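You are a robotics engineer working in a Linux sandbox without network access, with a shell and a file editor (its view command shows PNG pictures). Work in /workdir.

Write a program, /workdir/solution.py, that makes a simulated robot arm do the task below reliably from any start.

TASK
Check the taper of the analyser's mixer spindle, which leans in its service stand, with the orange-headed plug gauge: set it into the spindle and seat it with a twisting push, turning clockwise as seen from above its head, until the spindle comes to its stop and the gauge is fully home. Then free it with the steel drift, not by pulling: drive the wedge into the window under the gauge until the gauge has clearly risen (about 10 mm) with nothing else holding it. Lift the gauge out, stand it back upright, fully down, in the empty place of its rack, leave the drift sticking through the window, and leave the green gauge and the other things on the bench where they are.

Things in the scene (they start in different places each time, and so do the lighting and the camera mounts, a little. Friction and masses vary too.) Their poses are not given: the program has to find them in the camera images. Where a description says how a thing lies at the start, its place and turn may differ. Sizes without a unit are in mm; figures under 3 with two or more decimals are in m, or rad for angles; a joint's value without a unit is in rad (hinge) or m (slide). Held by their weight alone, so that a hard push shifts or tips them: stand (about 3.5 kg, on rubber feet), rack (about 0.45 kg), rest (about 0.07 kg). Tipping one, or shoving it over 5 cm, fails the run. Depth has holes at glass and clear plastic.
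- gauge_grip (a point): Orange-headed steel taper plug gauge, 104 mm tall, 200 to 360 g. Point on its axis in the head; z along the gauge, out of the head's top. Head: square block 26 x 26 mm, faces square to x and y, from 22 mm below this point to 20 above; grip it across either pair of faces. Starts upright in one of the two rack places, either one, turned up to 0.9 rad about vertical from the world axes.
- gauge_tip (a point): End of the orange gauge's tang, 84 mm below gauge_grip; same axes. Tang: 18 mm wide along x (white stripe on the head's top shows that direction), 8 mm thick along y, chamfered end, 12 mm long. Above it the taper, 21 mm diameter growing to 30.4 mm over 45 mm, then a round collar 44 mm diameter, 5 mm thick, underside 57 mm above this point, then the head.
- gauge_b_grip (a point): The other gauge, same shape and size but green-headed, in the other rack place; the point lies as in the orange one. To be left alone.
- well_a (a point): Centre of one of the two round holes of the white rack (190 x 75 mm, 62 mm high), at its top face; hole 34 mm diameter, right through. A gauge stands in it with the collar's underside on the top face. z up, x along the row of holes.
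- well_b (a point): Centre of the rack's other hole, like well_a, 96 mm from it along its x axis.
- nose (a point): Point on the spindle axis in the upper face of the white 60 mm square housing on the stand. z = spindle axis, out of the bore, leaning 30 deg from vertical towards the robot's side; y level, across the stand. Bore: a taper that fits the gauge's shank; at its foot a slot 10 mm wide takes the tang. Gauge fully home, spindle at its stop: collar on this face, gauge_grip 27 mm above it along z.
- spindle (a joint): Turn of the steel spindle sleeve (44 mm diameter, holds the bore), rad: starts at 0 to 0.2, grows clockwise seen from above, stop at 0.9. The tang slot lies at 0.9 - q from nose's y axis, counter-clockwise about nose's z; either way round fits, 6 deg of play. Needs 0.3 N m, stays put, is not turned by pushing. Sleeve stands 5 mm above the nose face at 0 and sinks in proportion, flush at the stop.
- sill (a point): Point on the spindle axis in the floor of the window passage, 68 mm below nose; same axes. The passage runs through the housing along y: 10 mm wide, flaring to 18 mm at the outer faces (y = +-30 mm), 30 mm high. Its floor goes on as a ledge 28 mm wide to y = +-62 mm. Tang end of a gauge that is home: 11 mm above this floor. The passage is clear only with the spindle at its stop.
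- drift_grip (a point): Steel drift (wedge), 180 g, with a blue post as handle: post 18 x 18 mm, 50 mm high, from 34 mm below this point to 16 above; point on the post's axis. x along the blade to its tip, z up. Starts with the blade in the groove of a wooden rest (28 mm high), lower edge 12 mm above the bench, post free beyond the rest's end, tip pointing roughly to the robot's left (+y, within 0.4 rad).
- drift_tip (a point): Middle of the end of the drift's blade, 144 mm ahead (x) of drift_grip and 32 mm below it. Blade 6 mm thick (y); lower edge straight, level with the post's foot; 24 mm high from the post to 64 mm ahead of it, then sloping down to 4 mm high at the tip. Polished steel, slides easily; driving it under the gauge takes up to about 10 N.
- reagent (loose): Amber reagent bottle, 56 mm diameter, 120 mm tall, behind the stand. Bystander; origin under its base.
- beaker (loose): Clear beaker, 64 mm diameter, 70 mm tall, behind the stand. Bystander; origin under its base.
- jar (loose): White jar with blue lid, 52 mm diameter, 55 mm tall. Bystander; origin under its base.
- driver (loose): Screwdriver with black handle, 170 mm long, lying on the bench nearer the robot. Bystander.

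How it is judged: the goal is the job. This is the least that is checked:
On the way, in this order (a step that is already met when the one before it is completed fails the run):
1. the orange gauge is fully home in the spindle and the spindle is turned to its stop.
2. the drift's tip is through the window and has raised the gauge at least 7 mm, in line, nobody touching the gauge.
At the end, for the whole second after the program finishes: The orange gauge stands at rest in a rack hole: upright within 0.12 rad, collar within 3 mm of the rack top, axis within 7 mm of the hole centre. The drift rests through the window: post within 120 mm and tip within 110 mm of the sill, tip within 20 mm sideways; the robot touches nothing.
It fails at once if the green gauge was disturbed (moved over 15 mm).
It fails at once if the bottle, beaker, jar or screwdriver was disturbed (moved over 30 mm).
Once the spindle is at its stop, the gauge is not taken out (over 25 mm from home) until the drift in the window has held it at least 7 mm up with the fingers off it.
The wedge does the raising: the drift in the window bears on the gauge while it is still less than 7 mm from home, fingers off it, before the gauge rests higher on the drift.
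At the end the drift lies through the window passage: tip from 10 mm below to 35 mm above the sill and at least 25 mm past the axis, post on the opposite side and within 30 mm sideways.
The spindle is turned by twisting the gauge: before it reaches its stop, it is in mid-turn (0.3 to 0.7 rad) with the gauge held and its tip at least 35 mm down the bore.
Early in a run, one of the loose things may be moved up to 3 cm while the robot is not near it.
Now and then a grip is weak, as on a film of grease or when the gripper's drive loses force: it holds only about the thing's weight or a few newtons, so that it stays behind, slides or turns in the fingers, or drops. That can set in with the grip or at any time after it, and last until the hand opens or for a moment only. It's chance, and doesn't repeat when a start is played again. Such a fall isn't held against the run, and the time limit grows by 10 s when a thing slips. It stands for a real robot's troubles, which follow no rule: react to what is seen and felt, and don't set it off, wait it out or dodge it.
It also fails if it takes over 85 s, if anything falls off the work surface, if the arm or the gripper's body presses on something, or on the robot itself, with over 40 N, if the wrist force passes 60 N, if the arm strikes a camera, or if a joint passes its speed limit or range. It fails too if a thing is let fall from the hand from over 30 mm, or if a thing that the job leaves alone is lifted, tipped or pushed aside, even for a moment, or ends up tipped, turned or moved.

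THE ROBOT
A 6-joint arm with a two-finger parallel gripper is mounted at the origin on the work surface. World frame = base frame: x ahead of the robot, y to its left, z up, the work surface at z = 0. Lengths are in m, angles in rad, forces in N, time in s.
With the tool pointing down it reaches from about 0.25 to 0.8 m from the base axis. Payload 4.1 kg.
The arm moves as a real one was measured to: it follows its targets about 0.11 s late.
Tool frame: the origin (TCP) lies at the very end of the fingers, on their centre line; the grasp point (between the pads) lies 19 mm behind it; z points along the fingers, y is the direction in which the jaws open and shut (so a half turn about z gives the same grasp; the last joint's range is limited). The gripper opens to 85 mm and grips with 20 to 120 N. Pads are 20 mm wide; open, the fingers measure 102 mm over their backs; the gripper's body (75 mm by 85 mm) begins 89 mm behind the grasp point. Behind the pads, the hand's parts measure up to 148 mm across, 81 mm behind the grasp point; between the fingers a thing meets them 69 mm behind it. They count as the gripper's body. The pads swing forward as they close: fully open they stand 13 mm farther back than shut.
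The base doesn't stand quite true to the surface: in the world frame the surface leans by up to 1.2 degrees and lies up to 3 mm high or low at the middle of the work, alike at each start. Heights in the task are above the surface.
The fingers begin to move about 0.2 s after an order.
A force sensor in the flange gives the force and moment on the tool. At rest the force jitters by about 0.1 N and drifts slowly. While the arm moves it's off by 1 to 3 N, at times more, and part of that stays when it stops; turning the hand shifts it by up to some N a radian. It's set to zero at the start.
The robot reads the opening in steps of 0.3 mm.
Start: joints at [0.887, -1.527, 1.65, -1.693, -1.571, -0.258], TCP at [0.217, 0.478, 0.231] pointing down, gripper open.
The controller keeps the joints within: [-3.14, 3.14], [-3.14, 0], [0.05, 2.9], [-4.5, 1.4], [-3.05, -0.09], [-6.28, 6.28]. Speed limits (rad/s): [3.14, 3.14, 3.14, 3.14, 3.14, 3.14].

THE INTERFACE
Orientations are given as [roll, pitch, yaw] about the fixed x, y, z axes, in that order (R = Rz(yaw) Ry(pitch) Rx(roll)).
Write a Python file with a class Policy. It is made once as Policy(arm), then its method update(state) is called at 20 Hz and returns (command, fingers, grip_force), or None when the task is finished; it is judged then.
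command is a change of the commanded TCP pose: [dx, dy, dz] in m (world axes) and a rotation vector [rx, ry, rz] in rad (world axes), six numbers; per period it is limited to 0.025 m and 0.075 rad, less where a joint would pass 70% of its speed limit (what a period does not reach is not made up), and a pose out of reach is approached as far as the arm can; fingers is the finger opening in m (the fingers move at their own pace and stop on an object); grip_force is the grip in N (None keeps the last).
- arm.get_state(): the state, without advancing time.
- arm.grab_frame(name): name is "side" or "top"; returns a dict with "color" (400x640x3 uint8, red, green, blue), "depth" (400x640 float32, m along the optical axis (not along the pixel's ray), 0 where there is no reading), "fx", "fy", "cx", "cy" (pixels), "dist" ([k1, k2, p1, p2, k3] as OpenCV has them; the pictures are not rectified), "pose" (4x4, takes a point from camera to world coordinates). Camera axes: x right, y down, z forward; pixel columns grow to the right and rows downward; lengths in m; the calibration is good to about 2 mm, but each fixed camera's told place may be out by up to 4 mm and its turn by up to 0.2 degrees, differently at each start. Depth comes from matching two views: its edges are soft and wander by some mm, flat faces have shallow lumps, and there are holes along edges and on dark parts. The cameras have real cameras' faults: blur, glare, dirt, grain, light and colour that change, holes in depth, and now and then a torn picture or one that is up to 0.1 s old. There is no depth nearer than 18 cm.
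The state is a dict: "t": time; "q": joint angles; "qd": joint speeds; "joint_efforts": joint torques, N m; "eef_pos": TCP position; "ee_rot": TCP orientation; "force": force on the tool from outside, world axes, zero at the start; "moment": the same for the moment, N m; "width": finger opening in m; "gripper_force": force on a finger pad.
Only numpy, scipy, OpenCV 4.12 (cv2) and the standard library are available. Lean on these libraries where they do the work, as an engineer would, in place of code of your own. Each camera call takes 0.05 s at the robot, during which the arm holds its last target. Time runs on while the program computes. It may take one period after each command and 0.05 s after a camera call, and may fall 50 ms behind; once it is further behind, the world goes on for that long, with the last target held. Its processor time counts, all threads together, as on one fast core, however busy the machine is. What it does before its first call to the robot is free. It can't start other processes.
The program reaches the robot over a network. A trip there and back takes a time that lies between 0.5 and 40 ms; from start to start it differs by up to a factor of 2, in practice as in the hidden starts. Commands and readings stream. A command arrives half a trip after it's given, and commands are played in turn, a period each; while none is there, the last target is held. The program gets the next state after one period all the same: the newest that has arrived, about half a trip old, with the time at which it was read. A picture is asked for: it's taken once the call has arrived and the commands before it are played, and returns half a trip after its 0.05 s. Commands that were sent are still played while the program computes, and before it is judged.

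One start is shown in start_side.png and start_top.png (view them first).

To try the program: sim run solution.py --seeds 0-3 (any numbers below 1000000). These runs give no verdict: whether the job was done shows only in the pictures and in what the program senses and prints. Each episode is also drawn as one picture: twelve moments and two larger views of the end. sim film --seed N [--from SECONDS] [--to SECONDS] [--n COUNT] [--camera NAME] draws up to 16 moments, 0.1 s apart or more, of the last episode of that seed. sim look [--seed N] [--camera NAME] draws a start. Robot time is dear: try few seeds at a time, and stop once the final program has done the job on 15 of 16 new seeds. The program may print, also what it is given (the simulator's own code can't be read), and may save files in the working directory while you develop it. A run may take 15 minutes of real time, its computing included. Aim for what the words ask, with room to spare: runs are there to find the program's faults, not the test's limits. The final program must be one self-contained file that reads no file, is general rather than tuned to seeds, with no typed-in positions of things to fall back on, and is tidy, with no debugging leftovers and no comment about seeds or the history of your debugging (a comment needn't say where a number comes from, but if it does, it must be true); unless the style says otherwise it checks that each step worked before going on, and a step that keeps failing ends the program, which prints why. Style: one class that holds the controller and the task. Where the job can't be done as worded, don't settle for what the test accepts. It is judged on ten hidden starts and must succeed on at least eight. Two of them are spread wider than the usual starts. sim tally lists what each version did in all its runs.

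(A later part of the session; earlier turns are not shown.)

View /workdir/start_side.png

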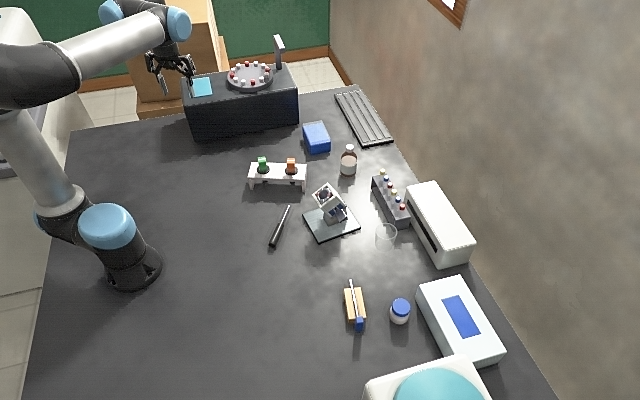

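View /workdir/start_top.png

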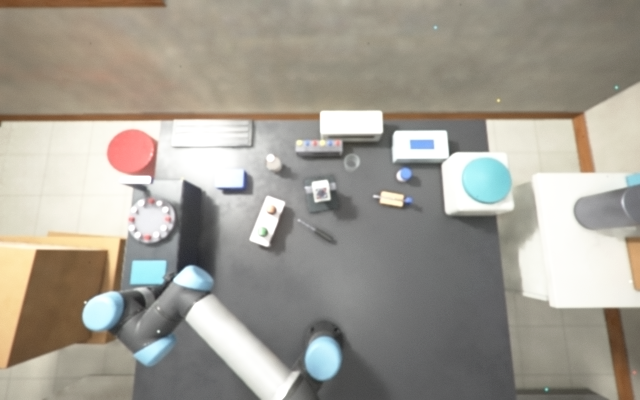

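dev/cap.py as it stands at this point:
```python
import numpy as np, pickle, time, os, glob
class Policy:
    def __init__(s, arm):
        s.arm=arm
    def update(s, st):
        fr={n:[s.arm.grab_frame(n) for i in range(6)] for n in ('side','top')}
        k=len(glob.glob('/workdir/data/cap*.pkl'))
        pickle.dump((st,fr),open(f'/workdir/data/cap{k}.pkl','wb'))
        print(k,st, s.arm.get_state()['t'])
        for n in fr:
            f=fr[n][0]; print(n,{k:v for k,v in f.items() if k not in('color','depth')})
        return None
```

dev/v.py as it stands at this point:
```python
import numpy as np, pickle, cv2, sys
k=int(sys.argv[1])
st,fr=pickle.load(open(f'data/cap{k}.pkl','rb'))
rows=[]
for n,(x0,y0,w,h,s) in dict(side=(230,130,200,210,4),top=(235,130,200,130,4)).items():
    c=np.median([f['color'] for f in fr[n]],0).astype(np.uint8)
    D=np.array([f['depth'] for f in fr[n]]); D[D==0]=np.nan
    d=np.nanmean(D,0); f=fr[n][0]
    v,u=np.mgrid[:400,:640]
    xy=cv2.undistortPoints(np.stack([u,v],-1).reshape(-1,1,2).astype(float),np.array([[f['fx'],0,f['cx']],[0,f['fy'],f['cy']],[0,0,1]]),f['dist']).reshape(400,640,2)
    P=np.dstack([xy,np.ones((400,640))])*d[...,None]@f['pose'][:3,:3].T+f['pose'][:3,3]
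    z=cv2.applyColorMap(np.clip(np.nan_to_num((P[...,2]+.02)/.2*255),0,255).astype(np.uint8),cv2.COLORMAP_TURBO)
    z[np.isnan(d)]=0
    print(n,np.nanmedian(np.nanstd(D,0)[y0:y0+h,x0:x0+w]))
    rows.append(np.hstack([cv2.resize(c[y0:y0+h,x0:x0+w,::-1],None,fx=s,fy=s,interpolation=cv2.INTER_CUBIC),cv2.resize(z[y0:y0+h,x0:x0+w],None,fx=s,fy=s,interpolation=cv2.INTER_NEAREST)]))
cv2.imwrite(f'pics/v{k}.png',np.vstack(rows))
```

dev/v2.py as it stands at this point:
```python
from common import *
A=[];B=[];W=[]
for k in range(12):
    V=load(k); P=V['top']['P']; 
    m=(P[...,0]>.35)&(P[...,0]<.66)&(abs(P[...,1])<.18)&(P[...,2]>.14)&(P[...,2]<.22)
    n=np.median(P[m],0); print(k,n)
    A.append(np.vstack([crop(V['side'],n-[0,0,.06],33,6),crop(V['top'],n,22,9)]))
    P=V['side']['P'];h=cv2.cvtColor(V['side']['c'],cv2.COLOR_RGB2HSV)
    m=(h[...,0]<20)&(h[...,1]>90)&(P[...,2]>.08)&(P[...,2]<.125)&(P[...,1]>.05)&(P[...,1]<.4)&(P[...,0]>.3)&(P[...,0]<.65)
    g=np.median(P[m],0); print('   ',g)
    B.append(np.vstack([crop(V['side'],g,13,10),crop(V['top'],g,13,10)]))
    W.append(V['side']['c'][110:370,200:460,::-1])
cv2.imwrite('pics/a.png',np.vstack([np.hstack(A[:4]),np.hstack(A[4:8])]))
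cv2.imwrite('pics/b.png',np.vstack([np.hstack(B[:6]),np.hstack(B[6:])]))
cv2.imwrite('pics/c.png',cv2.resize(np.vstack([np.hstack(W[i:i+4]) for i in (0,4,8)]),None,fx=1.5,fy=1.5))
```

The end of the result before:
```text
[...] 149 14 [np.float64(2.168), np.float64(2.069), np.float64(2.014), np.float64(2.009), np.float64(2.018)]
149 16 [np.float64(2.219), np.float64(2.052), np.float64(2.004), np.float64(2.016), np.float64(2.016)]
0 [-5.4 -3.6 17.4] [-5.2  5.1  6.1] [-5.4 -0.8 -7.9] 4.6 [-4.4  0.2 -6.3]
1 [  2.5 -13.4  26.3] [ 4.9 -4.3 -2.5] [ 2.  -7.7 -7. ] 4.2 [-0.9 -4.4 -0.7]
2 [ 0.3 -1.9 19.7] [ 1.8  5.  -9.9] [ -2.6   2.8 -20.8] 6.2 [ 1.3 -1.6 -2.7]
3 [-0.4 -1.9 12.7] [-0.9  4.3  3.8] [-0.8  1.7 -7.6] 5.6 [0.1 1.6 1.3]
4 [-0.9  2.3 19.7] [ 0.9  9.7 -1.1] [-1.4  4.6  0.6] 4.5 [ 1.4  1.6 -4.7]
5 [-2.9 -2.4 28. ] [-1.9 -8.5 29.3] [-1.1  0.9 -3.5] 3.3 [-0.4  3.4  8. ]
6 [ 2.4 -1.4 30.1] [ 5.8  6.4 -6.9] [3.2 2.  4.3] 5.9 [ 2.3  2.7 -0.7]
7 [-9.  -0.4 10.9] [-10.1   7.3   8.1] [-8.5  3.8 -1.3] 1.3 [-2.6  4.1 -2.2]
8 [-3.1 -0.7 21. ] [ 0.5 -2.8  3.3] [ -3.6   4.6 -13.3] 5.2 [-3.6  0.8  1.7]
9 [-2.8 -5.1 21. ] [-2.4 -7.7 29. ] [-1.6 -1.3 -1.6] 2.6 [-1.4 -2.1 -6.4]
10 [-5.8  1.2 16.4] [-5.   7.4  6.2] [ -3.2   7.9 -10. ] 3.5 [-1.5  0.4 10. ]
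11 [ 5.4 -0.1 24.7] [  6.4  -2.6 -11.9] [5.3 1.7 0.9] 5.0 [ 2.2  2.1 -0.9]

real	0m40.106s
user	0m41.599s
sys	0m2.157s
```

```bash
cd /workdir; cat > dev/p1_geom.py <<'E'
"""Seat the orange plug gauge in the leaning spindle, free it with the drift, rack it again.

Parts are found by matching height templates and then fitting edge models to the pictures.
The side camera measures; the top camera and touch correct its calibration.  Every contact
is made under force control.  Poses are 4x4 matrices in the frames the task describes.
"""
from types import SimpleNamespace

import cv2
import numpy as np
from numpy.linalg import inv, norm
from scipy import ndimage
from scipy.spatial import ConvexHull
from scipy.spatial.transform import Rotation

cv2.setNumThreads(1)

MM = 1e-3
DT = 0.05


# ---------------------------------------------------------------- geometry
def pose(position=(0, 0, 0), rotvec=(0, 0, 0)):
    T = np.eye(4)
    T[:3, :3] = Rotation.from_rotvec(rotvec).as_matrix()
    T[:3, 3] = position
    return T


def shift(x=0.0, y=0.0, z=0.0, turn=0.0):
    """Pose from an offset in mm and a turn about z."""
    return pose((x * MM, y * MM, z * MM), (0, 0, turn))


def apply(T, points):
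    return points @ T[:3, :3].T + T[:3, 3]


def rotvec(R):
    return Rotation.from_matrix(R).as_rotvec()


def heading(T):
    return np.arctan2(T[1, 0], T[0, 0])


def prism(ring, along, T, rounded=False):
    """Convex solid as (face planes, edges): a polygon swept along a vector, in mm."""
    a = apply(T, np.array(ring) * MM)
    b = a + T[:3, :3] @ np.array(along) * MM
    edges = [(r[i - 1], r[i]) for r in (a, b) for i in range(len(r))]
    return ConvexHull(np.vstack([a, b])).equations, edges + ([] if rounded else list(zip(a, b)))


def box(x, y, z, T=np.eye(4)):
    ring = [(x[i], y[j], z[0]) for i, j in ((0, 0), (1, 0), (1, 1), (0, 1))]
    return prism(ring, (0, 0, z[1] - z[0]), T)


def disc(radius, z, T=np.eye(4)):
    ring = [(radius * np.cos(a), radius * np.sin(a), z[0]) for a in np.arange(16) * np.pi / 8]
    return prism(ring, (0, 0, z[1] - z[0]), T, rounded=True)


def gauge_solids(T=np.eye(4)):
    return [box((-13, 13), (-13, 13), (-22, 20), T), disc(22, (-27, -22), T)]


def drift_solids(T=np.eye(4)):
    blade = [(9, -3, -34), (144, -3, -34), (144, -3, -30), (64, -3, -10), (9, -3, -10)]
    return [box((-9, 9), (-9, 9), (-34, 16), T), prism(blade, (0, 6, 0), T)]


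def ray_span(planes, origins, directions):
    """Ray parameters at which each ray enters and leaves a solid (shrunk by 0.2 mm)."""
    slope = directions @ planes[:, :3].T
    slope = np.where(abs(slope) < 1e-9, 1e-9, slope)
    t = -(origins @ planes[:, :3].T + planes[:, 3] + 0.2 * MM) / slope
    return np.where(slope < 0, t, -1).max(-1), np.where(slope > 0, t, 1).min(-1)


def visible_edges(solids, eye, blockers=(), outline=False):
    """Points and directions along the edges that can be seen from the eye."""
    points, directions = [], []
    for a, b in (edge for _, edges in solids for edge in edges):
        count = max(1, int(norm(b - a) / (3 * MM)))
        points.append(a + (b - a) * (np.arange(count)[:, None] + 0.5) / count)
        directions.append(np.tile((b - a) / norm(b - a), (count, 1)))
    points, directions = np.vstack(points), np.vstack(directions)
    seen = np.ones(len(points), bool)
    for planes, _ in (*solids, *blockers):
        enter, leave = ray_span(planes, points, eye - points)
        seen &= np.maximum(enter, -0.03 if outline else 0) >= leave
    return points[seen], directions[seen]


# Shapes.  Stand, rack and rest have their origin on the bench.  The sizes that the task
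# does not give (nose height, base plate, rack top, rest) were measured in the pictures.
NOSE = pose((0, 0, 141 * MM), (0, -np.pi / 6, 0))
WELLS = [shift(x, 0, 62 + 27) for x in (-48, 48)]
DRIFT_ON_REST = shift(0, 0, 46)
HOUSING = [box((-30, 30), (-30, 30), (-72, 0), NOSE), box((-14, 14), (-62, 62), (-69, -68), NOSE),
           box((-22, 22), (-22, 22), (-1, 0.1), NOSE)]
STAND = HOUSING + [box((-46, 99), (-65, 65), (4, 14)), disc(15.2, (4, 4.4), NOSE),
                   box((-22, 22), (-30.1, 30.1), (-68, -38), NOSE)]
RACK_TOP = [box((-95, 95), (-37.5, 37.5), (55, 62))]
RACK = RACK_TOP + gauge_solids(WELLS[0]) + gauge_solids(WELLS[1])
GAUGE = gauge_solids()
SHANK = [disc(12.8, (-72, -27)), box((-9, 9), (-4, 4), (-84, -72))]
DRIFT = drift_solids()
REST = drift_solids(DRIFT_ON_REST) + [box((19, 109), (-23, 23), (0, 28))]

E
cat > dev/p2_vis.py <<'E'
    # ------------------------------------------------------------ vision
    def capture(self, name, count):
        """A view: the median of a few frames, with a world point for every pixel."""
        frames = [self.arm.grab_frame(name) for _ in range(count)]
        first = frames[0]
        K = np.array([[first["fx"], 0, first["cx"]], [0, first["fy"], first["cy"]], [0, 0, 1]])
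        if name not in self.rays:
            rows, cols = first["depth"].shape
            pixels = np.dstack(np.meshgrid(np.arange(cols), np.arange(rows))).astype(np.float32)
            xy = cv2.undistortPoints(pixels.reshape(-1, 1, 2), K, first["dist"])
            self.rays[name] = np.dstack([xy.reshape(rows, cols, 2), np.ones((rows, cols))])
        depths = np.array([f["depth"] for f in frames])
        readings = (depths > 0).sum(0)
        depth = np.where(readings > count / 2, depths.sum(0) / np.maximum(readings, 1), np.nan)
        color = np.median([f["color"] for f in frames], axis=0).astype(np.float32)
        view = SimpleNamespace(K=K, k1=first["dist"][0], color=color, tone=np.sqrt(color + 4),
                               pose=first["pose"], gap=0.6 if name == "side" else 1.2,
                               points=apply(first["pose"], self.rays[name] * depth[..., None]))
        if name in self.correction:
            self.move_view(view, self.correction[name])
        return view

    @staticmethod
    def move_view(view, T):
        view.pose, view.points = T @ view.pose, apply(T, view.points)

    @staticmethod
    def project(view, points):
        local = apply(inv(view.pose), points)
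        xy = local[..., :2] / local[..., 2:]
        xy = xy * (1 + view.k1 * (xy * xy).sum(-1, keepdims=True))
        return (xy * np.diag(view.K)[:2] + view.K[:2, 2]).astype(np.float32)

    def color_at(self, view, points):
        return cv2.remap(view.color, self.project(view, points)[None], None, cv2.INTER_LINEAR)[0]

    @staticmethod
    def bench_plane(view):
        """Slopes along x and y, and height at the middle of the work."""
        points = view.points[::3, ::3].reshape(-1, 3)
        points = points[(abs(points[:, 0] - 0.5) < 0.25) & (abs(points[:, 1]) < 0.45)]
        A = np.c_[points[:, 0] - 0.5, points[:, 1], np.ones(len(points))]
        plane = np.zeros(3)
        for band in (20, 8, 5, 4, 4):
            near = abs(A @ plane - points[:, 2]) < band * MM
            plane = np.linalg.lstsq(A[near], points[near, 2], rcond=None)[0]
        return plane

    def match(self, view, solids, headings):
        """Rough pose of a thing on the bench, from its height template in the depth picture."""
        cell, corner, size, half = 4 * MM, np.array([0.1, -0.65]), (205, 325), 40
        points = apply(inv(self.bench), view.points[np.isfinite(view.points[..., 2])])
        index = np.round((points[:, :2] - corner) / cell).astype(int)
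        keep = (index >= 0).all(1) & (index < size).all(1) & (points[:, 2] < 0.25)
        heights = np.full(size, -1, np.float32)
        np.maximum.at(heights, tuple(index[keep].T), points[keep, 2].clip(0))
        nearest = ndimage.distance_transform_edt(heights < 0, return_distances=False,
                                                 return_indices=True)
        heights = heights[tuple(nearest)]

        axis = np.arange(-half, half + 1) * cell
        origins = np.stack(np.meshgrid(axis, axis, [0.0], indexing="ij"), -1)[:, :, 0]
        spans = [ray_span(planes, origins, np.array([0, 0, 1.0])) for planes, _ in solids]
        template = np.max([np.where(a < b, b, 0) for a, b in spans], axis=0).astype(np.float32)
        mask = cv2.dilate((template > 0).astype(np.float32), np.ones((9, 9)))
        template = cv2.GaussianBlur(template, (0, 0), 1.2)
        found = []
        for angle in headings:
            M = cv2.getRotationMatrix2D((half, half), np.degrees(angle), 1)
            turned, weight = (cv2.warpAffine(a, M, template.shape) for a in (template, mask))
            cost = cv2.matchTemplate(heights, turned, cv2.TM_SQDIFF, mask=weight)
            low, _, (col, row), _ = cv2.minMaxLoc(cost)
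            found.append((low / ((turned * weight) ** 2).sum(), row, col, angle))
        misfit, row, col, angle = min(found)
        x, y = corner + (np.array([row, col]) + half) * cell
        return self.bench @ pose((x, y, 0), (0, 0, angle)), misfit

    def fit(self, view, solids, T, span, axes=np.eye(3), blockers=(), outline=False):
        """Refine a pose so that the model's edges lie on the picture's: a shrinking grid search.

        span: how far to search along (mm) and about (rad) each of the axes, given in the
        model's frame.  Returns the pose and the mean edge contrast.
        """
        span = np.array(span) * [MM, MM, MM, 1, 1, 1]
        best = np.zeros(6)
        for count, gap in ((9, 1.0), (5, 0.7), (5, 0.6), (3, 0.6), (3, 0.6)):
            eye = (inv(T @ pose(axes @ best[:3], axes @ best[3:])) @ view.pose)[:3, 3]
            points, directions = visible_edges(solids, eye, blockers, outline)
            if count > 5:
                points, directions = points[::2], directions[::2]
            steps = [np.linspace(-s, s, count) if s else [0] for s in span]
            grid = best + np.stack(np.meshgrid(*steps), -1).reshape(-1, 6)
            turns = Rotation.from_rotvec(grid[:, 3:] @ axes.T).as_matrix().transpose(0, 2, 1)
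            at, ahead = (self.project(view, apply(T, p @ turns + grid[:, None, :3] @ axes.T))
                         for p in (points, points + directions * MM))
            length = norm(ahead - at, axis=-1)
            across = (ahead - at)[..., ::-1] * np.float32([1, -1]) / length[..., None]
            left, right = (cv2.remap(view.tone, at + side * max(gap, view.gap) * across, None,
                                     cv2.INTER_CUBIC) for side in (1, -1))
            score = (np.sqrt(norm(left - right, axis=-1) + 0.1) * length).sum(1) / length.sum(1)
            best = grid[score.argmax()]
            span = span * min(0.5, 2.2 / (count - 1))
        return T @ pose(axes @ best[:3], axes @ best[3:]), score.max()

    def survey(self):
        """Find the bench, the stand, the rack with the orange gauge, and the drift."""
        def level(plane):
            return pose((0, 0, plane[2] - 0.5 * plane[0]), (plane[1], -plane[0], 0))

        self.correction = {}
        views = {"side": self.capture("side", 5), "top": self.capture("top", 3)}
        side, top = views.values()
        planes = {name: self.bench_plane(view) for name, view in views.items()}
        self.bench = level(np.average(list(planes.values()), 0, [[1, 1, 2], [1, 1, 1]]) * [1, 1, 0.6])
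        for name, view in views.items():
            self.correction[name] = self.bench @ inv(level(planes[name]))
            self.move_view(view, self.correction[name])

        poses, offsets = [], []
        for name, solids, plain, headings in (
                ("stand", STAND, HOUSING, np.arange(-0.8, 0.81, 0.1)),
                ("rack", RACK, RACK_TOP, np.arange(-1.5, 1.6, 0.1)),
                ("drift", REST, REST, np.arange(0.5, 2.7, 0.1))):
            rough, misfit = self.match(top, solids, headings)
            if misfit > 0.4:
                raise RuntimeError(f"cannot find the {name}")
            above, _ = self.fit(top, plain, rough, (8, 8, 0, 0, 0, 0.12), outline=name != "stand")
            beside, _ = self.fit(side, solids, above, (13, 13, 0, 0, 0, 0.08))
            poses.append(beside)
            offsets.append(above[:3, 3] - beside[:3, 3])
            print(name, round(misfit, 2), (offsets[-1] * 1e3).round(1), round(heading(above)-heading(beside),3), round(heading(rough)-heading(beside),3))  #DBG

        # The two cameras are equally well calibrated: meet halfway.
        half = np.median(offsets, axis=0) / 2
        for name, T in (("side", pose(half)), ("top", pose(-half))):
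            self.correction[name] = T @ self.correction[name]
            self.move_view(views[name], T)
        stand, rack, rest = (pose(half) @ T for T in poses)
        self.nose, self.drift = stand @ NOSE, rest @ DRIFT_ON_REST

        heads = self.color_at(side, np.array([(rack @ well)[:3, 3] for well in WELLS]))
        self.well = rack @ WELLS[np.argmax(heads[:, 0] / (heads[:, 1] + 1))]
        square = self.well @ shift(turn=-heading(self.well))
        self.gauge, _ = self.fit(side, GAUGE, square, (3, 3, 0, 0, 0, np.pi / 4))
        self.dbg = views, stand, rack, rest  #DBG

E
cat > dev/tv.py <<'E'
import pickle,time,sys
src=open('dev/p1_geom.py').read()+'class Policy:\n'+open('dev/p2_vis.py').read()
exec(src)
class Arm:
    def __init__(s,k): s.fr=pickle.load(open(f'data/cap{k}.pkl','rb'))[1]; s.i=0
    def grab_frame(s,n): s.i+=1; return s.fr[n][s.i%6]
def draw(p,v,parts,T,r,s,hide=()):
    u=p.project(v,apply(T,visible_edges(parts,(inv(T)@v.pose)[:3,3],hide)[0])); c=((u.min(0)+u.max(0))/2).round().astype(int)
    im=v.color[c[1]-r:c[1]+r,c[0]-r:c[0]+r,::-1]; im=(255*(im/im.max())**.7).astype(np.uint8)
    im=cv2.resize(im,None,fx=s,fy=s,interpolation=cv2.INTER_CUBIC)
    for q in (u-c+r+.5)*s-.5: cv2.circle(im,tuple(q.round().astype(int)),1,(255,0,0),-1)
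    return im
if __name__=='__main__':
  A=[]
  for k in range(12):
    p=Policy(); p.arm=Arm(k); p.rays={}; t=time.process_time(); p.survey()
    print(k,round(time.process_time()-t,2),(inv(p.well)@p.gauge)[:3,3].round(4),round(heading(p.gauge),2),round(heading(p.well),2))
    V,st,ra,re=p.dbg
    A.append(np.vstack([draw(p,V['side'],GAUGE,p.gauge,13,10),draw(p,V['side'],RACK,ra,43,3)[np.r_[:258,:2]][:,np.r_[:258,:2]],draw(p,V['side'],STAND,st,43,3)[np.r_[:258,:2]][:,np.r_[:258,:2]]]))
  cv2.imwrite('pics/a.png',np.vstack([np.hstack(A[:6]),np.hstack(A[6:])]))
E
sed -i 's/np.average(list(planes.values()), 0, \[\[1, 1, 2\], \[1, 1, 1\]\]) \* \[1, 1, 0.6\]/planes["side"] * [0.5, 0.5, 0.4] + planes["top"] * [0.5, 0.5, 0.2]/' dev/p2_vis.py
OMP_NUM_THREADS=1 python3 dev/tv.py
```

View /workdir/pics/a.png

```text
stand 0.07 [4.6 1.5 0.1] 0.005 -0.008
rack 0.07 [5.6 0.9 0.1] -0.008 -0.012
drift 0.11 [6.2 1.1 0.1] 0.014 0.006
0 0.74 [-0.0004  0.0001  0.    ] -0.39 0.01
stand 0.06 [-3.2  9.8  0.1] 0.014 0.026
rack 0.06 [-4.5  9.6  0.1] 0.005 -0.024
drift 0.13 [-1.6  7.2  0.1] 0.006 -0.015
1 0.72 [0.0002 0.0006 0.    ] -0.0 -0.08
stand 0.08 [-0.4  0.1 -0. ] -0.012 0.061
rack 0.08 [0.2 0.9 0. ] 0.009 -0.009
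drift 0.17 [ 1.9 -2.5  0. ] 0.012 -0.026
2 0.7 [0.     0.0009 0.    ] -0.52 -0.29
stand 0.08 [ 0.4 -0.   0. ] 0.001 -0.017
rack 0.1 [2.3 1.  0. ] -0.034 -0.064
drift 0.16 [ 0.8 -1.  -0. ] 0.008 0.008
3 0.71 [ 0.0004  0.0002 -0.    ] 0.97 -0.34
stand 0.06 [-0.2 -3.7 -0. ] -0.023 -0.044
rack 0.05 [-0.6 -7.2 -0.1] -0.003 0.053
drift 0.1 [ 1.7 -4.5 -0. ] 0.001 -0.013
4 0.69 [ 0.0001 -0.0041  0.    ] -0.64 -0.35
stand 0.09 [2.7 1.9 0.1] -0.021 -0.038
rack 0.07 [1.4 5.4 0.1] -0.003 -0.045
drift 0.11 [ 1.5 -0.9  0. ] 0.005 0.035
5 0.68 [-0.0001  0.0012 -0.    ] -0.24 -0.25
stand 0.08 [-2.5 -1.6 -0.1] -0.008 0.099
rack 0.07 [-6.2 -2.3 -0.1] 0.008 0.051
drift 0.09 [-3.4 -2.1 -0.1] -0.005 -0.01
6 0.69 [-0.0003 -0.0008  0.    ] -0.17 0.15
stand 0.07 [ 9.6 -1.7  0.1] -0.003 -0.016
rack 0.12 [ 9.8 -2.5  0.1] 0.003 -0.036
drift 0.18 [ 8.9 -3.9  0.1] 0.006 0.044
7 0.69 [-0.0008 -0.      0.    ] -0.13 0.34
stand 0.09 [ 3.1 -1.7  0. ] -0.001 0.008
rack 0.08 [ 1.5 -0.5  0. ] 0.003 -0.053
drift 0.15 [ 4.  -4.6  0. ] 0.017 0.005
8 0.7 [-0.0003  0.0012  0.    ] -0.03 0.25
stand 0.06 [1.4 4.9 0.1] -0.01 -0.018
rack 0.05 [2.4 5.8 0.1] -0.017 -0.017
drift 0.14 [1.4 1.2 0. ] -0.003 0.056
9 0.7 [0.0002 0.0016 0.    ] -0.28 -0.08
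stand 0.09 [ 5.2 -3.5  0. ] 0.003 0.037
rack 0.07 [ 4.4 -2.1  0. ] 0.006 0.031
drift 0.19 [ 3.  -7.9 -0.1] 0.008 -0.014
10 0.68 [-0.0007 -0.     -0.    ] 0.12 0.27
stand 0.09 [-5.5 -1.3 -0.1] -0.008 -0.012
rack 0.07 [-4.5 -1.1 -0.1] -0.008 0.052
drift 0.13 [-4.6 -1.7 -0.1] 0.006 -0.037
11 0.69 [ 0.      0.0009 -0.    ] 0.16 0.15
```

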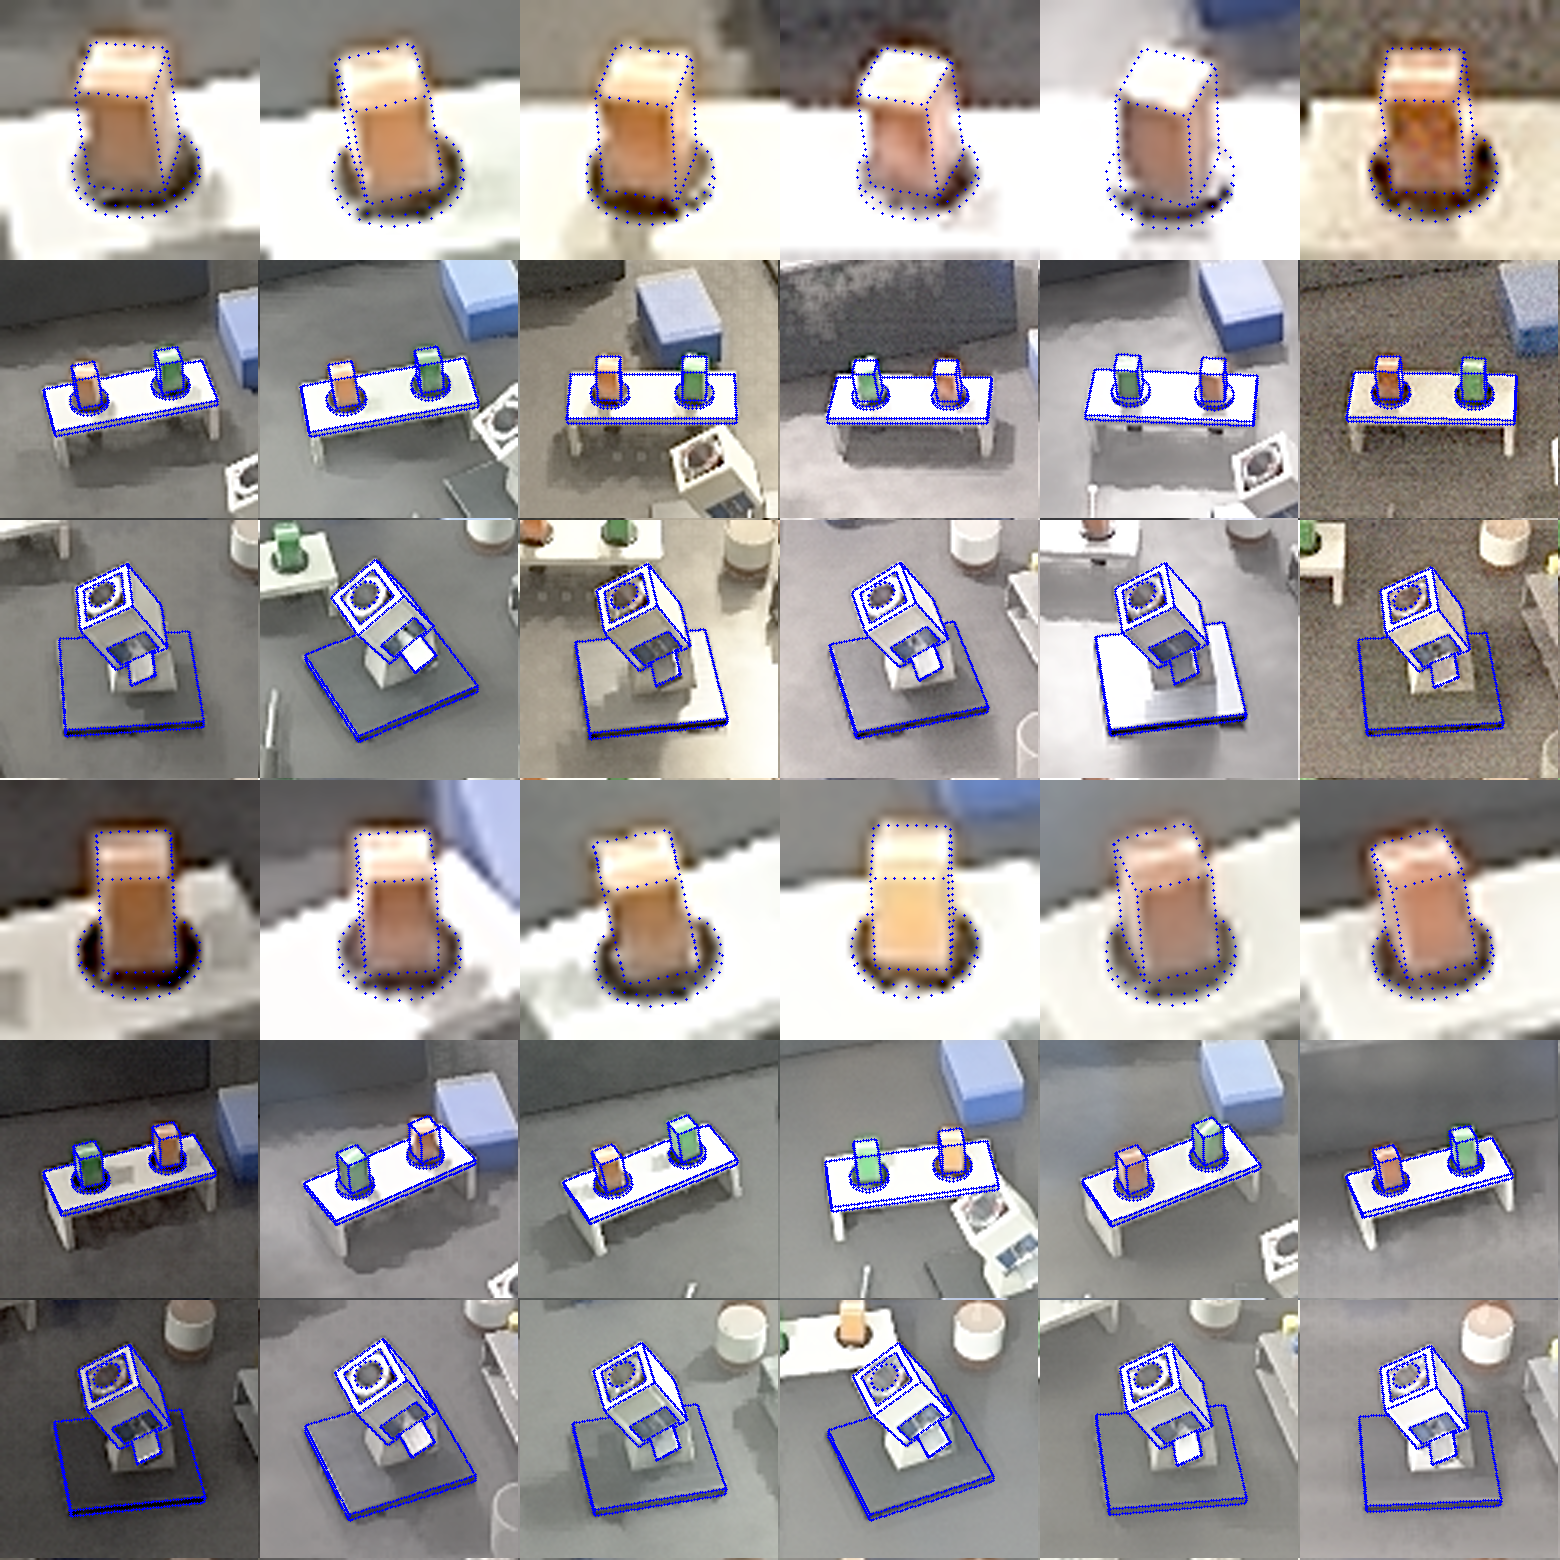

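```bash
cd /workdir; cat > dev/probe_ctl.py <<'E'
import pickle
FLIP = pose(rotvec=(np.pi, 0, 0))
class Policy:
    def __init__(self, arm):
        self.arm = arm; self.rays = {}; self.opening=0.06; self.grip=60.; self.cmd=None
        self.steps = self.job(); self.log=[]; self.tag=''; self.bias=np.zeros(6); self.pics={}
    def update(self, state):
        self.state=state
        self.tcp=np.eye(4); self.tcp[:3,:3]=Rotation.from_euler('xyz',state['ee_rot']).as_matrix(); self.tcp[:3,3]=state['eef_pos']
        if self.cmd is None: self.cmd=self.tcp.copy()
        self.raw=np.r_[state['force'],state['moment']]; self.w=self.raw-self.bias
        self.log.append((self.tag,state,self.tcp,self.cmd.copy(),self.w))
        try: T=next(self.steps)
        except StopIteration:
            pickle.dump((self.log,self.nose,self.pics,self.gauge),open('/workdir/data/probe.pkl','wb')); return None
        d=np.r_[T[:3,3]-self.cmd[:3,3],rotvec(T[:3,:3]@self.cmd[:3,:3].T)]
        self.cmd=T.copy()
        return d,self.opening,self.grip
    def move(self,T,v=.3,w=1.0):
        A=self.cmd.copy(); d=T[:3,3]-A[:3,3]; r=rotvec(T[:3,:3]@A[:3,:3].T)
        n=int(max(norm(d)/v*1.5,norm(r)/w*1.5,(6*norm(d)/1.5)**.5)/DT)+1
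        for i in range(1,n+1):
            s=i/n; s=s*s*(3-2*s); X=pose(A[:3,3]+s*d,s*r); X[:3,:3]=X[:3,:3]@A[:3,:3]; yield X
    def wait(self,t):
        for _ in range(round(t/DT)): yield self.cmd
    def tare(self):
        yield from self.wait(.4); self.bias=np.mean([l[4] for l in self.log[-3:]],0)+self.bias
    def job(self):
        self.survey(); H=shift(z=-15)@FLIP; g=self.gauge
        self.tag='go'
        yield from self.move(g@shift(z=90)@H); yield from self.move(g@H,.15)
        yield from self.tare(); self.tag='close'; self.opening=0; self.grip=100.
        yield from self.wait(1.2); self.tag='lift'
        yield from self.move(g@shift(z=170)@H,.2); yield from self.wait(.5)
        self.tag='carry'
        N=self.nose@shift(turn=.9-np.pi/2)
        yield from self.move(N@shift(z=84+20)@H); yield from self.tare()
        self.pics['hover']=self.capture('side',3),self.cmd.copy(); self.pics['hovert']=self.capture('top',3),self.cmd.copy()
        self.tag='down'; z=104; off=np.zeros(2)
        for i in range(260):
            f=N[:3,:3].T@self.w[:3]
            if f[2]>10: break
            z-= (1 if z>92 else .4 if z>48 else .2); off+=.03*(f[:2]-np.clip(f[:2],-1.5,1.5))
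            yield N@shift(*off,z)@H
        self.tag='hold'; yield from self.wait(.6)
        self.tag='twist'; a=0
        for i in range(120):
            f=N[:3,:3].T@self.w[:3]; m=N[:3,:3].T@self.w[3:]
            if m[2]>1. or z>60: break
            z+=np.clip(.03*(f[2]-10),-.4,.4); off+=.03*(f[:2]-np.clip(f[:2],-1.5,1.5)); a-=.015
            yield N@shift(*off,z,a)@H
        self.tag='hold'; yield from self.wait(.6)
        self.tag='open'; self.opening=.06; yield from self.wait(1)
        yield from self.move(self.cmd@shift(z=-80)); self.pics['home']=self.capture('side',3),self.cmd.copy()
E
cat dev/p1_geom.py dev/probe_ctl.py dev/p2_vis.py > dev/probe.py; sim run dev/probe.py --seeds 0
cat > dev/pl.py <<'E'
import pickle
exec(open('dev/p1_geom.py').read())
log,N,pics,g=pickle.load(open('data/probe.pkl','rb'))
np.set_printoptions(suppress=True,linewidth=200,precision=2)
for i,(tag,s,tcp,cmd,w) in enumerate(log):
    if i%(4 if tag in('go','carry','lift') else 2): continue
    F=N if tag in('down','hold','twist','open') else g
    a=inv(F)@tcp;b=inv(F)@cmd
    print(f"{s['t']:5.2f}",tag,a[:3,3]*1e3,(b-a)[:3,3]*1e3,round(heading(a),3),round(heading(b)-heading(a),3),F[:3,:3].T@w[:3],F[:3,:3].T@w[3:],round(s['width']*1e3,1),round(s['gripper_force']))
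cv2.imwrite('pics/a.png',np.hstack([cv2.resize(v.color[(y:=(130 if k!='hovert' else 120)):y+110,260:370,::-1],None,fx=5,fy=5,interpolation=cv2.INTER_CUBIC) for k,(v,_) in pics.items()]))
E
python3 dev/pl.py
```

View /workdir/pics/a.png

```text
seed 0: ran (15.72 s, 0.82 s of it while the program computed)
  peaks (forces smoothed over 0.04 s; joint_speed as a share of its limit): {'wrist_N': 16.88, 'joint_speed': 0.29}
  printed:
    stand 0.07 [4.5 1.5 0.1] 0.006 -0.006
    rack 0.07 [5.6 0.9 0.1] -0.008 -0.012
    drift 0.1 [6.2 1.1 0.1] 0.014 0.006
seed 0 drawn, picture: /workdir/pics/film_13_0.png
1 run
 0.00  [-263.53   88.51  137.22] [0. 0. 0.] 1.538 0.0 [0. 0. 0.] [ 0. -0.  0.] 85.3 0
 1.39 go [-262.04   88.02  136.88] [ 3.91 -1.32 -0.94] 1.529 -0.023 [-1.09  0.73 -0.98] [0.03 0.07 0.01] 85.3 0
 1.59 go [-252.32   84.75  134.56] [ 9.09 -3.06 -2.13] 1.472 -0.053 [-0.89  1.03  0.06] [ 0.03  0.04 -0.02] 60.4 0
 1.79 go [-233.97   78.64  130.25] [13.21 -4.49 -3.13] 1.365 -0.077 [-0.3   0.65 -0.69] [ 0.01  0.   -0.  ] 59.9 0
 1.99 go [-208.92   70.26  124.35] [16.22 -5.55 -3.86] 1.219 -0.095 [ 1.21  0.63 -0.47] [ 0.01 -0.03 -0.02] 59.9 0
 2.19 go [-179.12   60.28  117.31] [18.13 -6.21 -4.3 ] 1.045 -0.106 [ 2.17 -0.23 -0.03] [-0.   -0.08 -0.03] 59.9 0
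 2.39 go [-146.51   49.35  109.62] [18.95 -6.51 -4.5 ] 0.855 -0.111 [ 3.45 -0.9  -0.77] [-0.03 -0.12 -0.02] 59.9 0
 2.59 go [-113.05   38.11  101.71] [18.67 -6.42 -4.43] 0.66 -0.109 [ 3.97 -1.19 -0.54] [-0.07 -0.15 -0.03] 59.9 0
 2.79 go [-80.67  27.23  94.07] [17.28 -5.94 -4.11] 0.471 -0.101 [ 5.81 -1.57 -0.32] [-0.1  -0.19 -0.05] 59.9 0
 2.99 go [-51.35  17.34  87.13] [14.8  -5.06 -3.5 ] 0.3 -0.087 [ 6.32 -3.5  -0.46] [-0.12 -0.21 -0.06] 59.9 0
 3.19 go [-27.01   9.12  81.37] [11.21 -3.82 -2.64] 0.158 -0.066 [ 7.05 -4.18 -0.04] [-0.17 -0.26 -0.07] 59.9 0
 3.39 go [-9.6   3.23 77.25] [ 6.51 -2.2  -1.52] 0.056 -0.038 [ 6.61 -4.58  0.01] [-0.19 -0.24 -0.09] 59.9 0
 3.59 go [-1.06  0.33 75.2 ] [ 1.06 -0.33 -1.  ] 0.007 -0.007 [ 6.96 -4.18 -0.53] [-0.19 -0.26 -0.09] 59.9 0
 3.79 go [ 0.1   0.12 68.62] [ -0.1   -0.12 -10.59] 0.0 -0.0 [ 7.45 -5.13  0.89] [-0.2  -0.24 -0.07] 59.9 0
 3.99 go [ 0.11  0.13 46.3 ] [ -0.11  -0.13 -16.3 ] 0.0 -0.0 [ 6.58 -4.14  1.29] [-0.17 -0.25 -0.08] 59.9 0
 4.19 go [ 0.07  0.07 17.32] [ -0.07  -0.07 -15.34] -0.0 0.0 [ 7.48 -5.06 -0.11] [-0.18 -0.23 -0.09] 59.9 0
 4.39 go [-0.06 -0.06 -6.54] [ 0.06  0.06 -7.66] -0.0 0.0 [ 6.8  -4.6  -0.69] [-0.19 -0.22 -0.09] 59.9 0
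 4.59 go [ -0.08  -0.09 -14.72] [ 0.08  0.09 -0.28] -0.0 0.0 [ 7.39 -4.67  0.01] [-0.18 -0.24 -0.1 ] 59.9 0
 4.79 go [ -0.01  -0.01 -15.  ] [ 0.01  0.01 -0.  ] -0.0 0.0 [ 6.95 -5.04  0.28] [-0.2  -0.22 -0.07] 59.9 0
 4.89 close [  0.   0. -15.] [-0. -0. -0.] -0.0 0.0 [ 0.15  0.04 -0.35] [-0.   -0.01  0.  ] 59.9 0
 4.99 close [  0.   0. -15.] [-0. -0. -0.] -0.0 0.0 [ 0.28 -0.18 -0.  ] [ 0.01 -0.   -0.  ] 59.9 0
 5.09 close [  0.     0.   -14.99] [-0.   -0.   -0.01] -0.0 0.0 [ 0.15  0.08 -0.23] [ 0. -0. -0.] 55.3 0
 5.19 close [  0.   0. -15.] [-0. -0. -0.] -0.0 0.0 [ 0.14 -0.09 -0.17] [ 0.01  0.01 -0.  ] 40.3 0
 5.29 close [  0.     0.02 -14.99] [-0.   -0.02 -0.01] -0.0 0.0 [-1.6  -1.61 14.56] [-0.47  0.49 -0.06] 25.4 16
 5.39 close [  0.34   0.34 -14.39] [-0.34 -0.34 -0.61] 0.0 -0.0 [-0.58  0.29  7.19] [-0.15  0.16 -0.  ] 21.8 99
 5.49 close [  0.35   0.34 -14.39] [-0.35 -0.34 -0.61] 0.0 -0.0 [-0.21  0.35  7.24] [-0.13  0.14  0.01] 21.8 99
 5.59 close [  0.35   0.33 -14.39] [-0.35 -0.33 -0.61] 0.0 -0.0 [-0.75  0.23  6.94] [-0.14  0.14  0.02] 21.8 99
 5.69 close [  0.35   0.34 -14.38] [-0.35 -0.34 -0.62] 0.0 -0.0 [-0.52  0.23  7.06] [-0.13  0.15 -0.  ] 21.8 99
 5.79 close [  0.35   0.34 -14.38] [-0.35 -0.34 -0.62] 0.0 -0.0 [-0.27  0.16  7.34] [-0.13  0.15 -0.  ] 21.8 99
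 5.89 close [  0.35   0.34 -14.38] [-0.35 -0.34 -0.62] 0.0 -0.0 [-0.7   0.25  7.09] [-0.13  0.13  0.  ] 21.8 99
 5.99 close [  0.35   0.33 -14.39] [-0.35 -0.33 -0.61] 0.0 -0.0 [-0.54  0.63  6.8 ] [-0.15  0.14  0.01] 21.8 99
 6.19 lift [ -0.1   -0.1  -13.89] [0.1  0.1  5.16] -0.0 0.0 [ 0.55 -0.18 -5.12] [-0.03 -0.01 -0.02] 21.8 98
 6.39 lift [-0.24 -0.25  0.21] [ 0.24  0.25 15.13] -0.0 0.0 [ 0.73 -0.45 -5.07] [-0.   -0.03 -0.  ] 21.8 98
 6.59 lift [-0.12 -0.11 29.68] [ 0.12  0.11 20.86] -0.0 0.0 [ 0.37 -0.22 -4.76] [ 0.01 -0.01 -0.01] 21.8 98
 6.79 lift [-0.01 -0.01 67.11] [ 0.01  0.01 22.35] -0.0 0.0 [ 0.11 -0.05 -4.43] [ 0.01  0.02 -0.01] 21.8 98
 6.99 lift [  0.03   0.03 105.05] [-0.03 -0.03 19.62] -0.0 0.0 [ 0.8   0.17 -4.24] [-0.01 -0.01 -0.01] 21.8 98
 7.19 lift [  0.03   0.03 136.05] [-0.03 -0.03 12.69] 0.0 -0.0 [ 0.38  0.82 -3.75] [ 0.   -0.    0.01] 21.8 98
 7.39 lift [  0.01   0.01 152.69] [-0.01 -0.01  2.31] -0.0 0.0 [ 0.53  0.32 -3.12] [-0.01 -0.03  0.01] 21.8 98
 7.59 lift [ -0.09  -0.09 154.68] [0.09 0.09 0.32] -0.0 0.0 [ 1.12  0.63 -4.48] [ 0.02 -0.05 -0.02] 21.8 98
 7.79 lift [ -0.12  -0.1  154.71] [0.12 0.1  0.29] -0.0 0.0 [ 1.22  0.86 -4.78] [ 0.   -0.05 -0.01] 21.8 98
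 7.99 carry [  1.06  -1.33 154.47] [ 5.25 -5.51 -0.43] -0.003 -0.014 [-0.15  0.71 -4.12] [0.15 0.09 0.01] 21.8 98
 8.19 carry [ 15.79 -17.   152.28] [ 14.74 -16.1   -1.91] -0.043 -0.041 [-0.21  1.28 -3.12] [ 0.07  0.19 -0.  ] 21.8 98
 8.39 carry [ 45.54 -49.02 147.79] [ 20.42 -22.49  -2.79] -0.126 -0.061 [-0.03 -0.17 -2.3 ] [-0.1   0.39 -0.04] 21.8 98
 8.59 carry [ 83.21 -89.71 142.03] [ 21.93 -24.27  -2.96] -0.24 -0.071 [ 0.33 -1.12 -2.94] [-0.23  0.66 -0.08] 21.8 98
 8.79 carry [ 121.24 -131.04  136.14] [ 19.34 -21.36  -2.43] -0.364 -0.068 [ 0.77 -1.73 -1.94] [-0.33  0.92 -0.14] 21.8 98
 8.99 carry [ 152.15 -164.95  131.31] [ 12.64 -13.7   -1.28] -0.473 -0.047 [ 0.3 -3.4 -0.2] [-0.39  1.11 -0.2 ] 21.8 98
 9.19 carry [ 168.58 -183.25  128.7 ] [ 2.52 -2.25  0.38] -0.534 -0.009 [ 0.83 -4.63 -0.55] [-0.42  1.23 -0.26] 21.8 98
 9.39 carry [ 170.79 -185.53  128.55] [0.31 0.04 0.53] -0.542 -0.001 [-0.29 -2.18 -0.66] [-0.24  1.33 -0.16] 21.8 98
 9.93 down [-0.47 -0.01 88.68] [ 0.45 -0.01 -0.68] -0.671 -0.0 [ 0.26 -0.1  -0.12] [-0.02  0.02 -0.  ] 21.8 98
10.03 down [-0.42 -0.02 87.77] [ 0.41 -0.01 -1.77] -0.671 -0.0 [-1.04 -0.16 -0.23] [-0.    0.02 -0.  ] 21.8 98
10.12 down [-0.47 -0.03 85.93] [ 0.45  0.01 -1.93] -0.671 -0.0 [0.28 0.83 0.08] [ 0.03 -0.01 -0.01] 21.8 98
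10.22 down [-0.49 -0.04 83.96] [ 0.47  0.01 -1.96] -0.671 -0.0 [-0.2  -0.59  0.18] [-0.02  0.01 -0.03] 21.8 98
10.32 down [-0.49 -0.03 81.96] [ 0.47  0.01 -1.96] -0.671 -0.0 [ 0.36 -0.4   0.72] [-0.   -0.01 -0.01] 21.8 98
10.43 down [-0.49 -0.04 79.96] [ 0.47  0.01 -1.96] -0.671 -0.0 [ 0.36 -0.16  0.32] [ 0.02 -0.   -0.01] 21.8 98
10.53 down [-0.49 -0.03 77.97] [ 0.47  0.01 -1.37] -0.671 -0.0 [-0.38 -0.45  0.38] [-0.01  0.02 -0.02] 21.8 98
10.62 down [-0.51 -0.04 76.56] [ 0.49  0.02 -0.76] -0.671 -0.0 [ 0.3  -0.49  0.62] [-0.02  0.   -0.01] 21.8 98
10.72 down [-0.5  -0.04 75.62] [ 0.49  0.01 -0.62] -0.671 -0.0 [ 0.32 -0.72  0.73] [-0.   -0.01 -0.01] 21.8 98
10.82 down [-0.5  -0.04 74.8 ] [ 0.48  0.02 -0.6 ] -0.671 -0.0 [ 0.21 -0.78  0.94] [-0.03  0.   -0.01] 21.8 98
10.93 down [-0.49 -0.04 74.  ] [ 0.47  0.01 -0.6 ] -0.671 -0.0 [-0.32 -0.36  0.38] [-0.01  0.02 -0.02] 21.8 98
11.03 down [-0.5  -0.03 73.2 ] [ 0.48  0.01 -0.6 ] -0.671 -0.0 [-0.04 -0.35  0.19] [-0.    0.01 -0.02] 21.8 98
11.12 down [-0.49 -0.04 72.4 ] [ 0.48  0.01 -0.6 ] -0.671 -0.0 [-0.45 -0.88  0.06] [-0.02  0.02  0.01] 21.8 98
11.22 down [-0.49 -0.04 71.6 ] [ 0.48  0.01 -0.6 ] -0.671 -0.0 [-0.41 -0.73  0.04] [-0.04  0.02  0.  ] 21.8 98
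11.32 down [-0.41 -0.04 70.86] [ 0.4   0.02 -0.66] -0.671 -0.0 [-1.82 -1.41  5.79] [-0.19  0.28 -0.01] 21.8 99
11.43 hold [ 0.06 -0.04 70.52] [-0.09 -0.   -0.72] -0.671 -0.0 [-2.85 -1.78 15.59] [-0.37  0.93  0.  ] 21.8 100
11.53 hold [ 0.32 -0.01 70.4 ] [-0.35 -0.03 -0.6 ] -0.671 -0.0 [-3.51 -1.72 18.78] [-0.39  1.14  0.02] 21.8 100
11.62 hold [ 0.35 -0.01 70.39] [-0.39 -0.03 -0.59] -0.671 -0.0 [-3.65 -1.63 19.36] [-0.4   1.22  0.02] 21.8 100
11.72 hold [ 0.36 -0.01 70.39] [-0.39 -0.03 -0.59] -0.671 -0.0 [-3.69 -1.65 19.17] [-0.42  1.21 -0.  ] 21.8 100
11.82 hold [ 0.36 -0.01 70.39] [-0.39 -0.03 -0.59] -0.671 -0.0 [-3.32 -1.55 19.17] [-0.42  1.23 -0.  ] 21.8 100
11.93 hold [ 0.36 -0.01 70.39] [-0.4  -0.03 -0.59] -0.671 -0.0 [-3.84 -1.76 19.29] [-0.43  1.22 -0.  ] 21.8 100
12.03 hold [ 0.36 -0.01 70.39] [-0.4  -0.03 -0.59] -0.671 -0.0 [-3.8  -1.77 18.96] [-0.42  1.23  0.01] 21.8 100
12.12 hold [ 0.36 -0.01 70.39] [-0.4  -0.03 -0.59] -0.671 -0.0 [-3.48 -1.75 19.05] [-0.43  1.21  0.  ] 21.8 100
12.22 hold [ 0.36 -0.01 70.39] [-0.4  -0.03 -0.59] -0.671 -0.0 [-3.92 -1.35 19.17] [-0.42  1.21  0.  ] 21.8 100
12.32 hold [ 0.36 -0.01 70.39] [-0.4  -0.03 -0.59] -0.671 -0.0 [-3.74 -1.57 19.04] [-0.43  1.21  0.02] 21.8 100
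12.43 hold [ 0.36 -0.02 70.39] [-0.4  -0.03 -0.59] -0.671 -0.0 [-3.7  -1.42 18.68] [-0.45  1.21  0.01] 21.8 100
12.53 hold [ 0.36 -0.02 70.39] [-0.4  -0.03 -0.59] -0.671 -0.0 [-3.72 -1.67 18.93] [-0.44  1.21  0.01] 21.8 100
12.62 open [ 0.36 -0.02 70.39] [-0.4  -0.03 -0.59] -0.671 -0.0 [-3.55 -1.64 19.05] [-0.44  1.22 -0.  ] 21.8 100
12.72 open [ 0.36 -0.02 70.39] [-0.4  -0.03 -0.59] -0.671 -0.0 [-3.7  -1.41 19.16] [-0.43  1.24  0.  ] 21.8 100
12.82 open [ 0.17  0.06 70.21] [-0.2  -0.1  -0.41] -0.671 -0.0 [ 0.34 -0.63  2.69] [-0.09 -0.23 -0.03] 26.5 2
12.93 open [-0.07 -0.04 69.83] [ 0.04 -0.01 -0.03] -0.671 -0.0 [ 1.49 -0.82  3.09] [-0.03 -0.51 -0.02] 41.4 0
13.03 open [-0.03 -0.04 69.81] [-0.01 -0.   -0.01] -0.671 -0.0 [ 1.63 -1.12  3.14] [-0.02 -0.51 -0.01] 56.5 0
13.12 open [-0.03 -0.04 69.81] [-0.   -0.   -0.01] -0.671 -0.0 [ 1.76 -0.93  3.1 ] [-0.02 -0.52 -0.02] 59.9 0
13.22 open [-0.03 -0.04 69.81] [-0.   -0.   -0.01] -0.671 -0.0 [ 1.66 -1.18  3.23] [-0.04 -0.53 -0.02] 59.9 0
13.32 open [-0.03 -0.04 69.8 ] [-0.  0. -0.] -0.671 0.0 [ 1.54 -1.06  3.01] [-0.02 -0.51 -0.03] 59.9 0
13.43 open [-0.03 -0.04 69.81] [-0.   -0.   -0.01] -0.671 -0.0 [ 1.71 -0.95  3.11] [-0.03 -0.51 -0.01] 59.9 0
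13.53 open [-0.03 -0.04 69.81] [-0.   -0.   -0.01] -0.671 -0.0 [ 1.91 -1.07  3.22] [-0.04 -0.51 -0.01] 59.9 0
13.62 open [-0.04 -0.04 69.82] [ 0.01 -0.    1.55] -0.671 -0.0 [ 1.65 -1.13  2.8 ] [-0.04 -0.53 -0.03] 59.9 0
13.72 open [-0.27 -0.06 72.05] [ 0.24  0.02 10.25] -0.671 0.0 [ 1.47 -0.28  1.3 ] [ 0.   -0.52 -0.02] 59.9 0
13.82 open [-0.32 -0.09 81.62] [ 0.29  0.05 18.27] -0.671 0.0 [ 0.78 -0.57  1.47] [-0.01 -0.48 -0.01] 59.9 0
13.93 open [-0.11 -0.07 97.86] [ 0.08  0.03 21.84] -0.671 0.0 [ 1.35 -1.43  2.38] [-0.03 -0.48 -0.01] 59.9 0
14.03 open [  0.13  -0.03 116.9 ] [-0.17 -0.01 20.4 ] -0.671 0.0 [ 0.95 -0.79  2.88] [-0.01 -0.49 -0.01] 59.9 0
14.12 open [  0.29   0.01 134.33] [-0.33 -0.05 13.89] -0.671 -0.0 [1.61 0.17 3.1 ] [ 0.01 -0.52 -0.03] 59.9 0
[ WARN:0@0.203] global loadsave.cpp:1063 imwrite_ Unsupported depth image for selected encoder is fallbacked to CV_8U.
```

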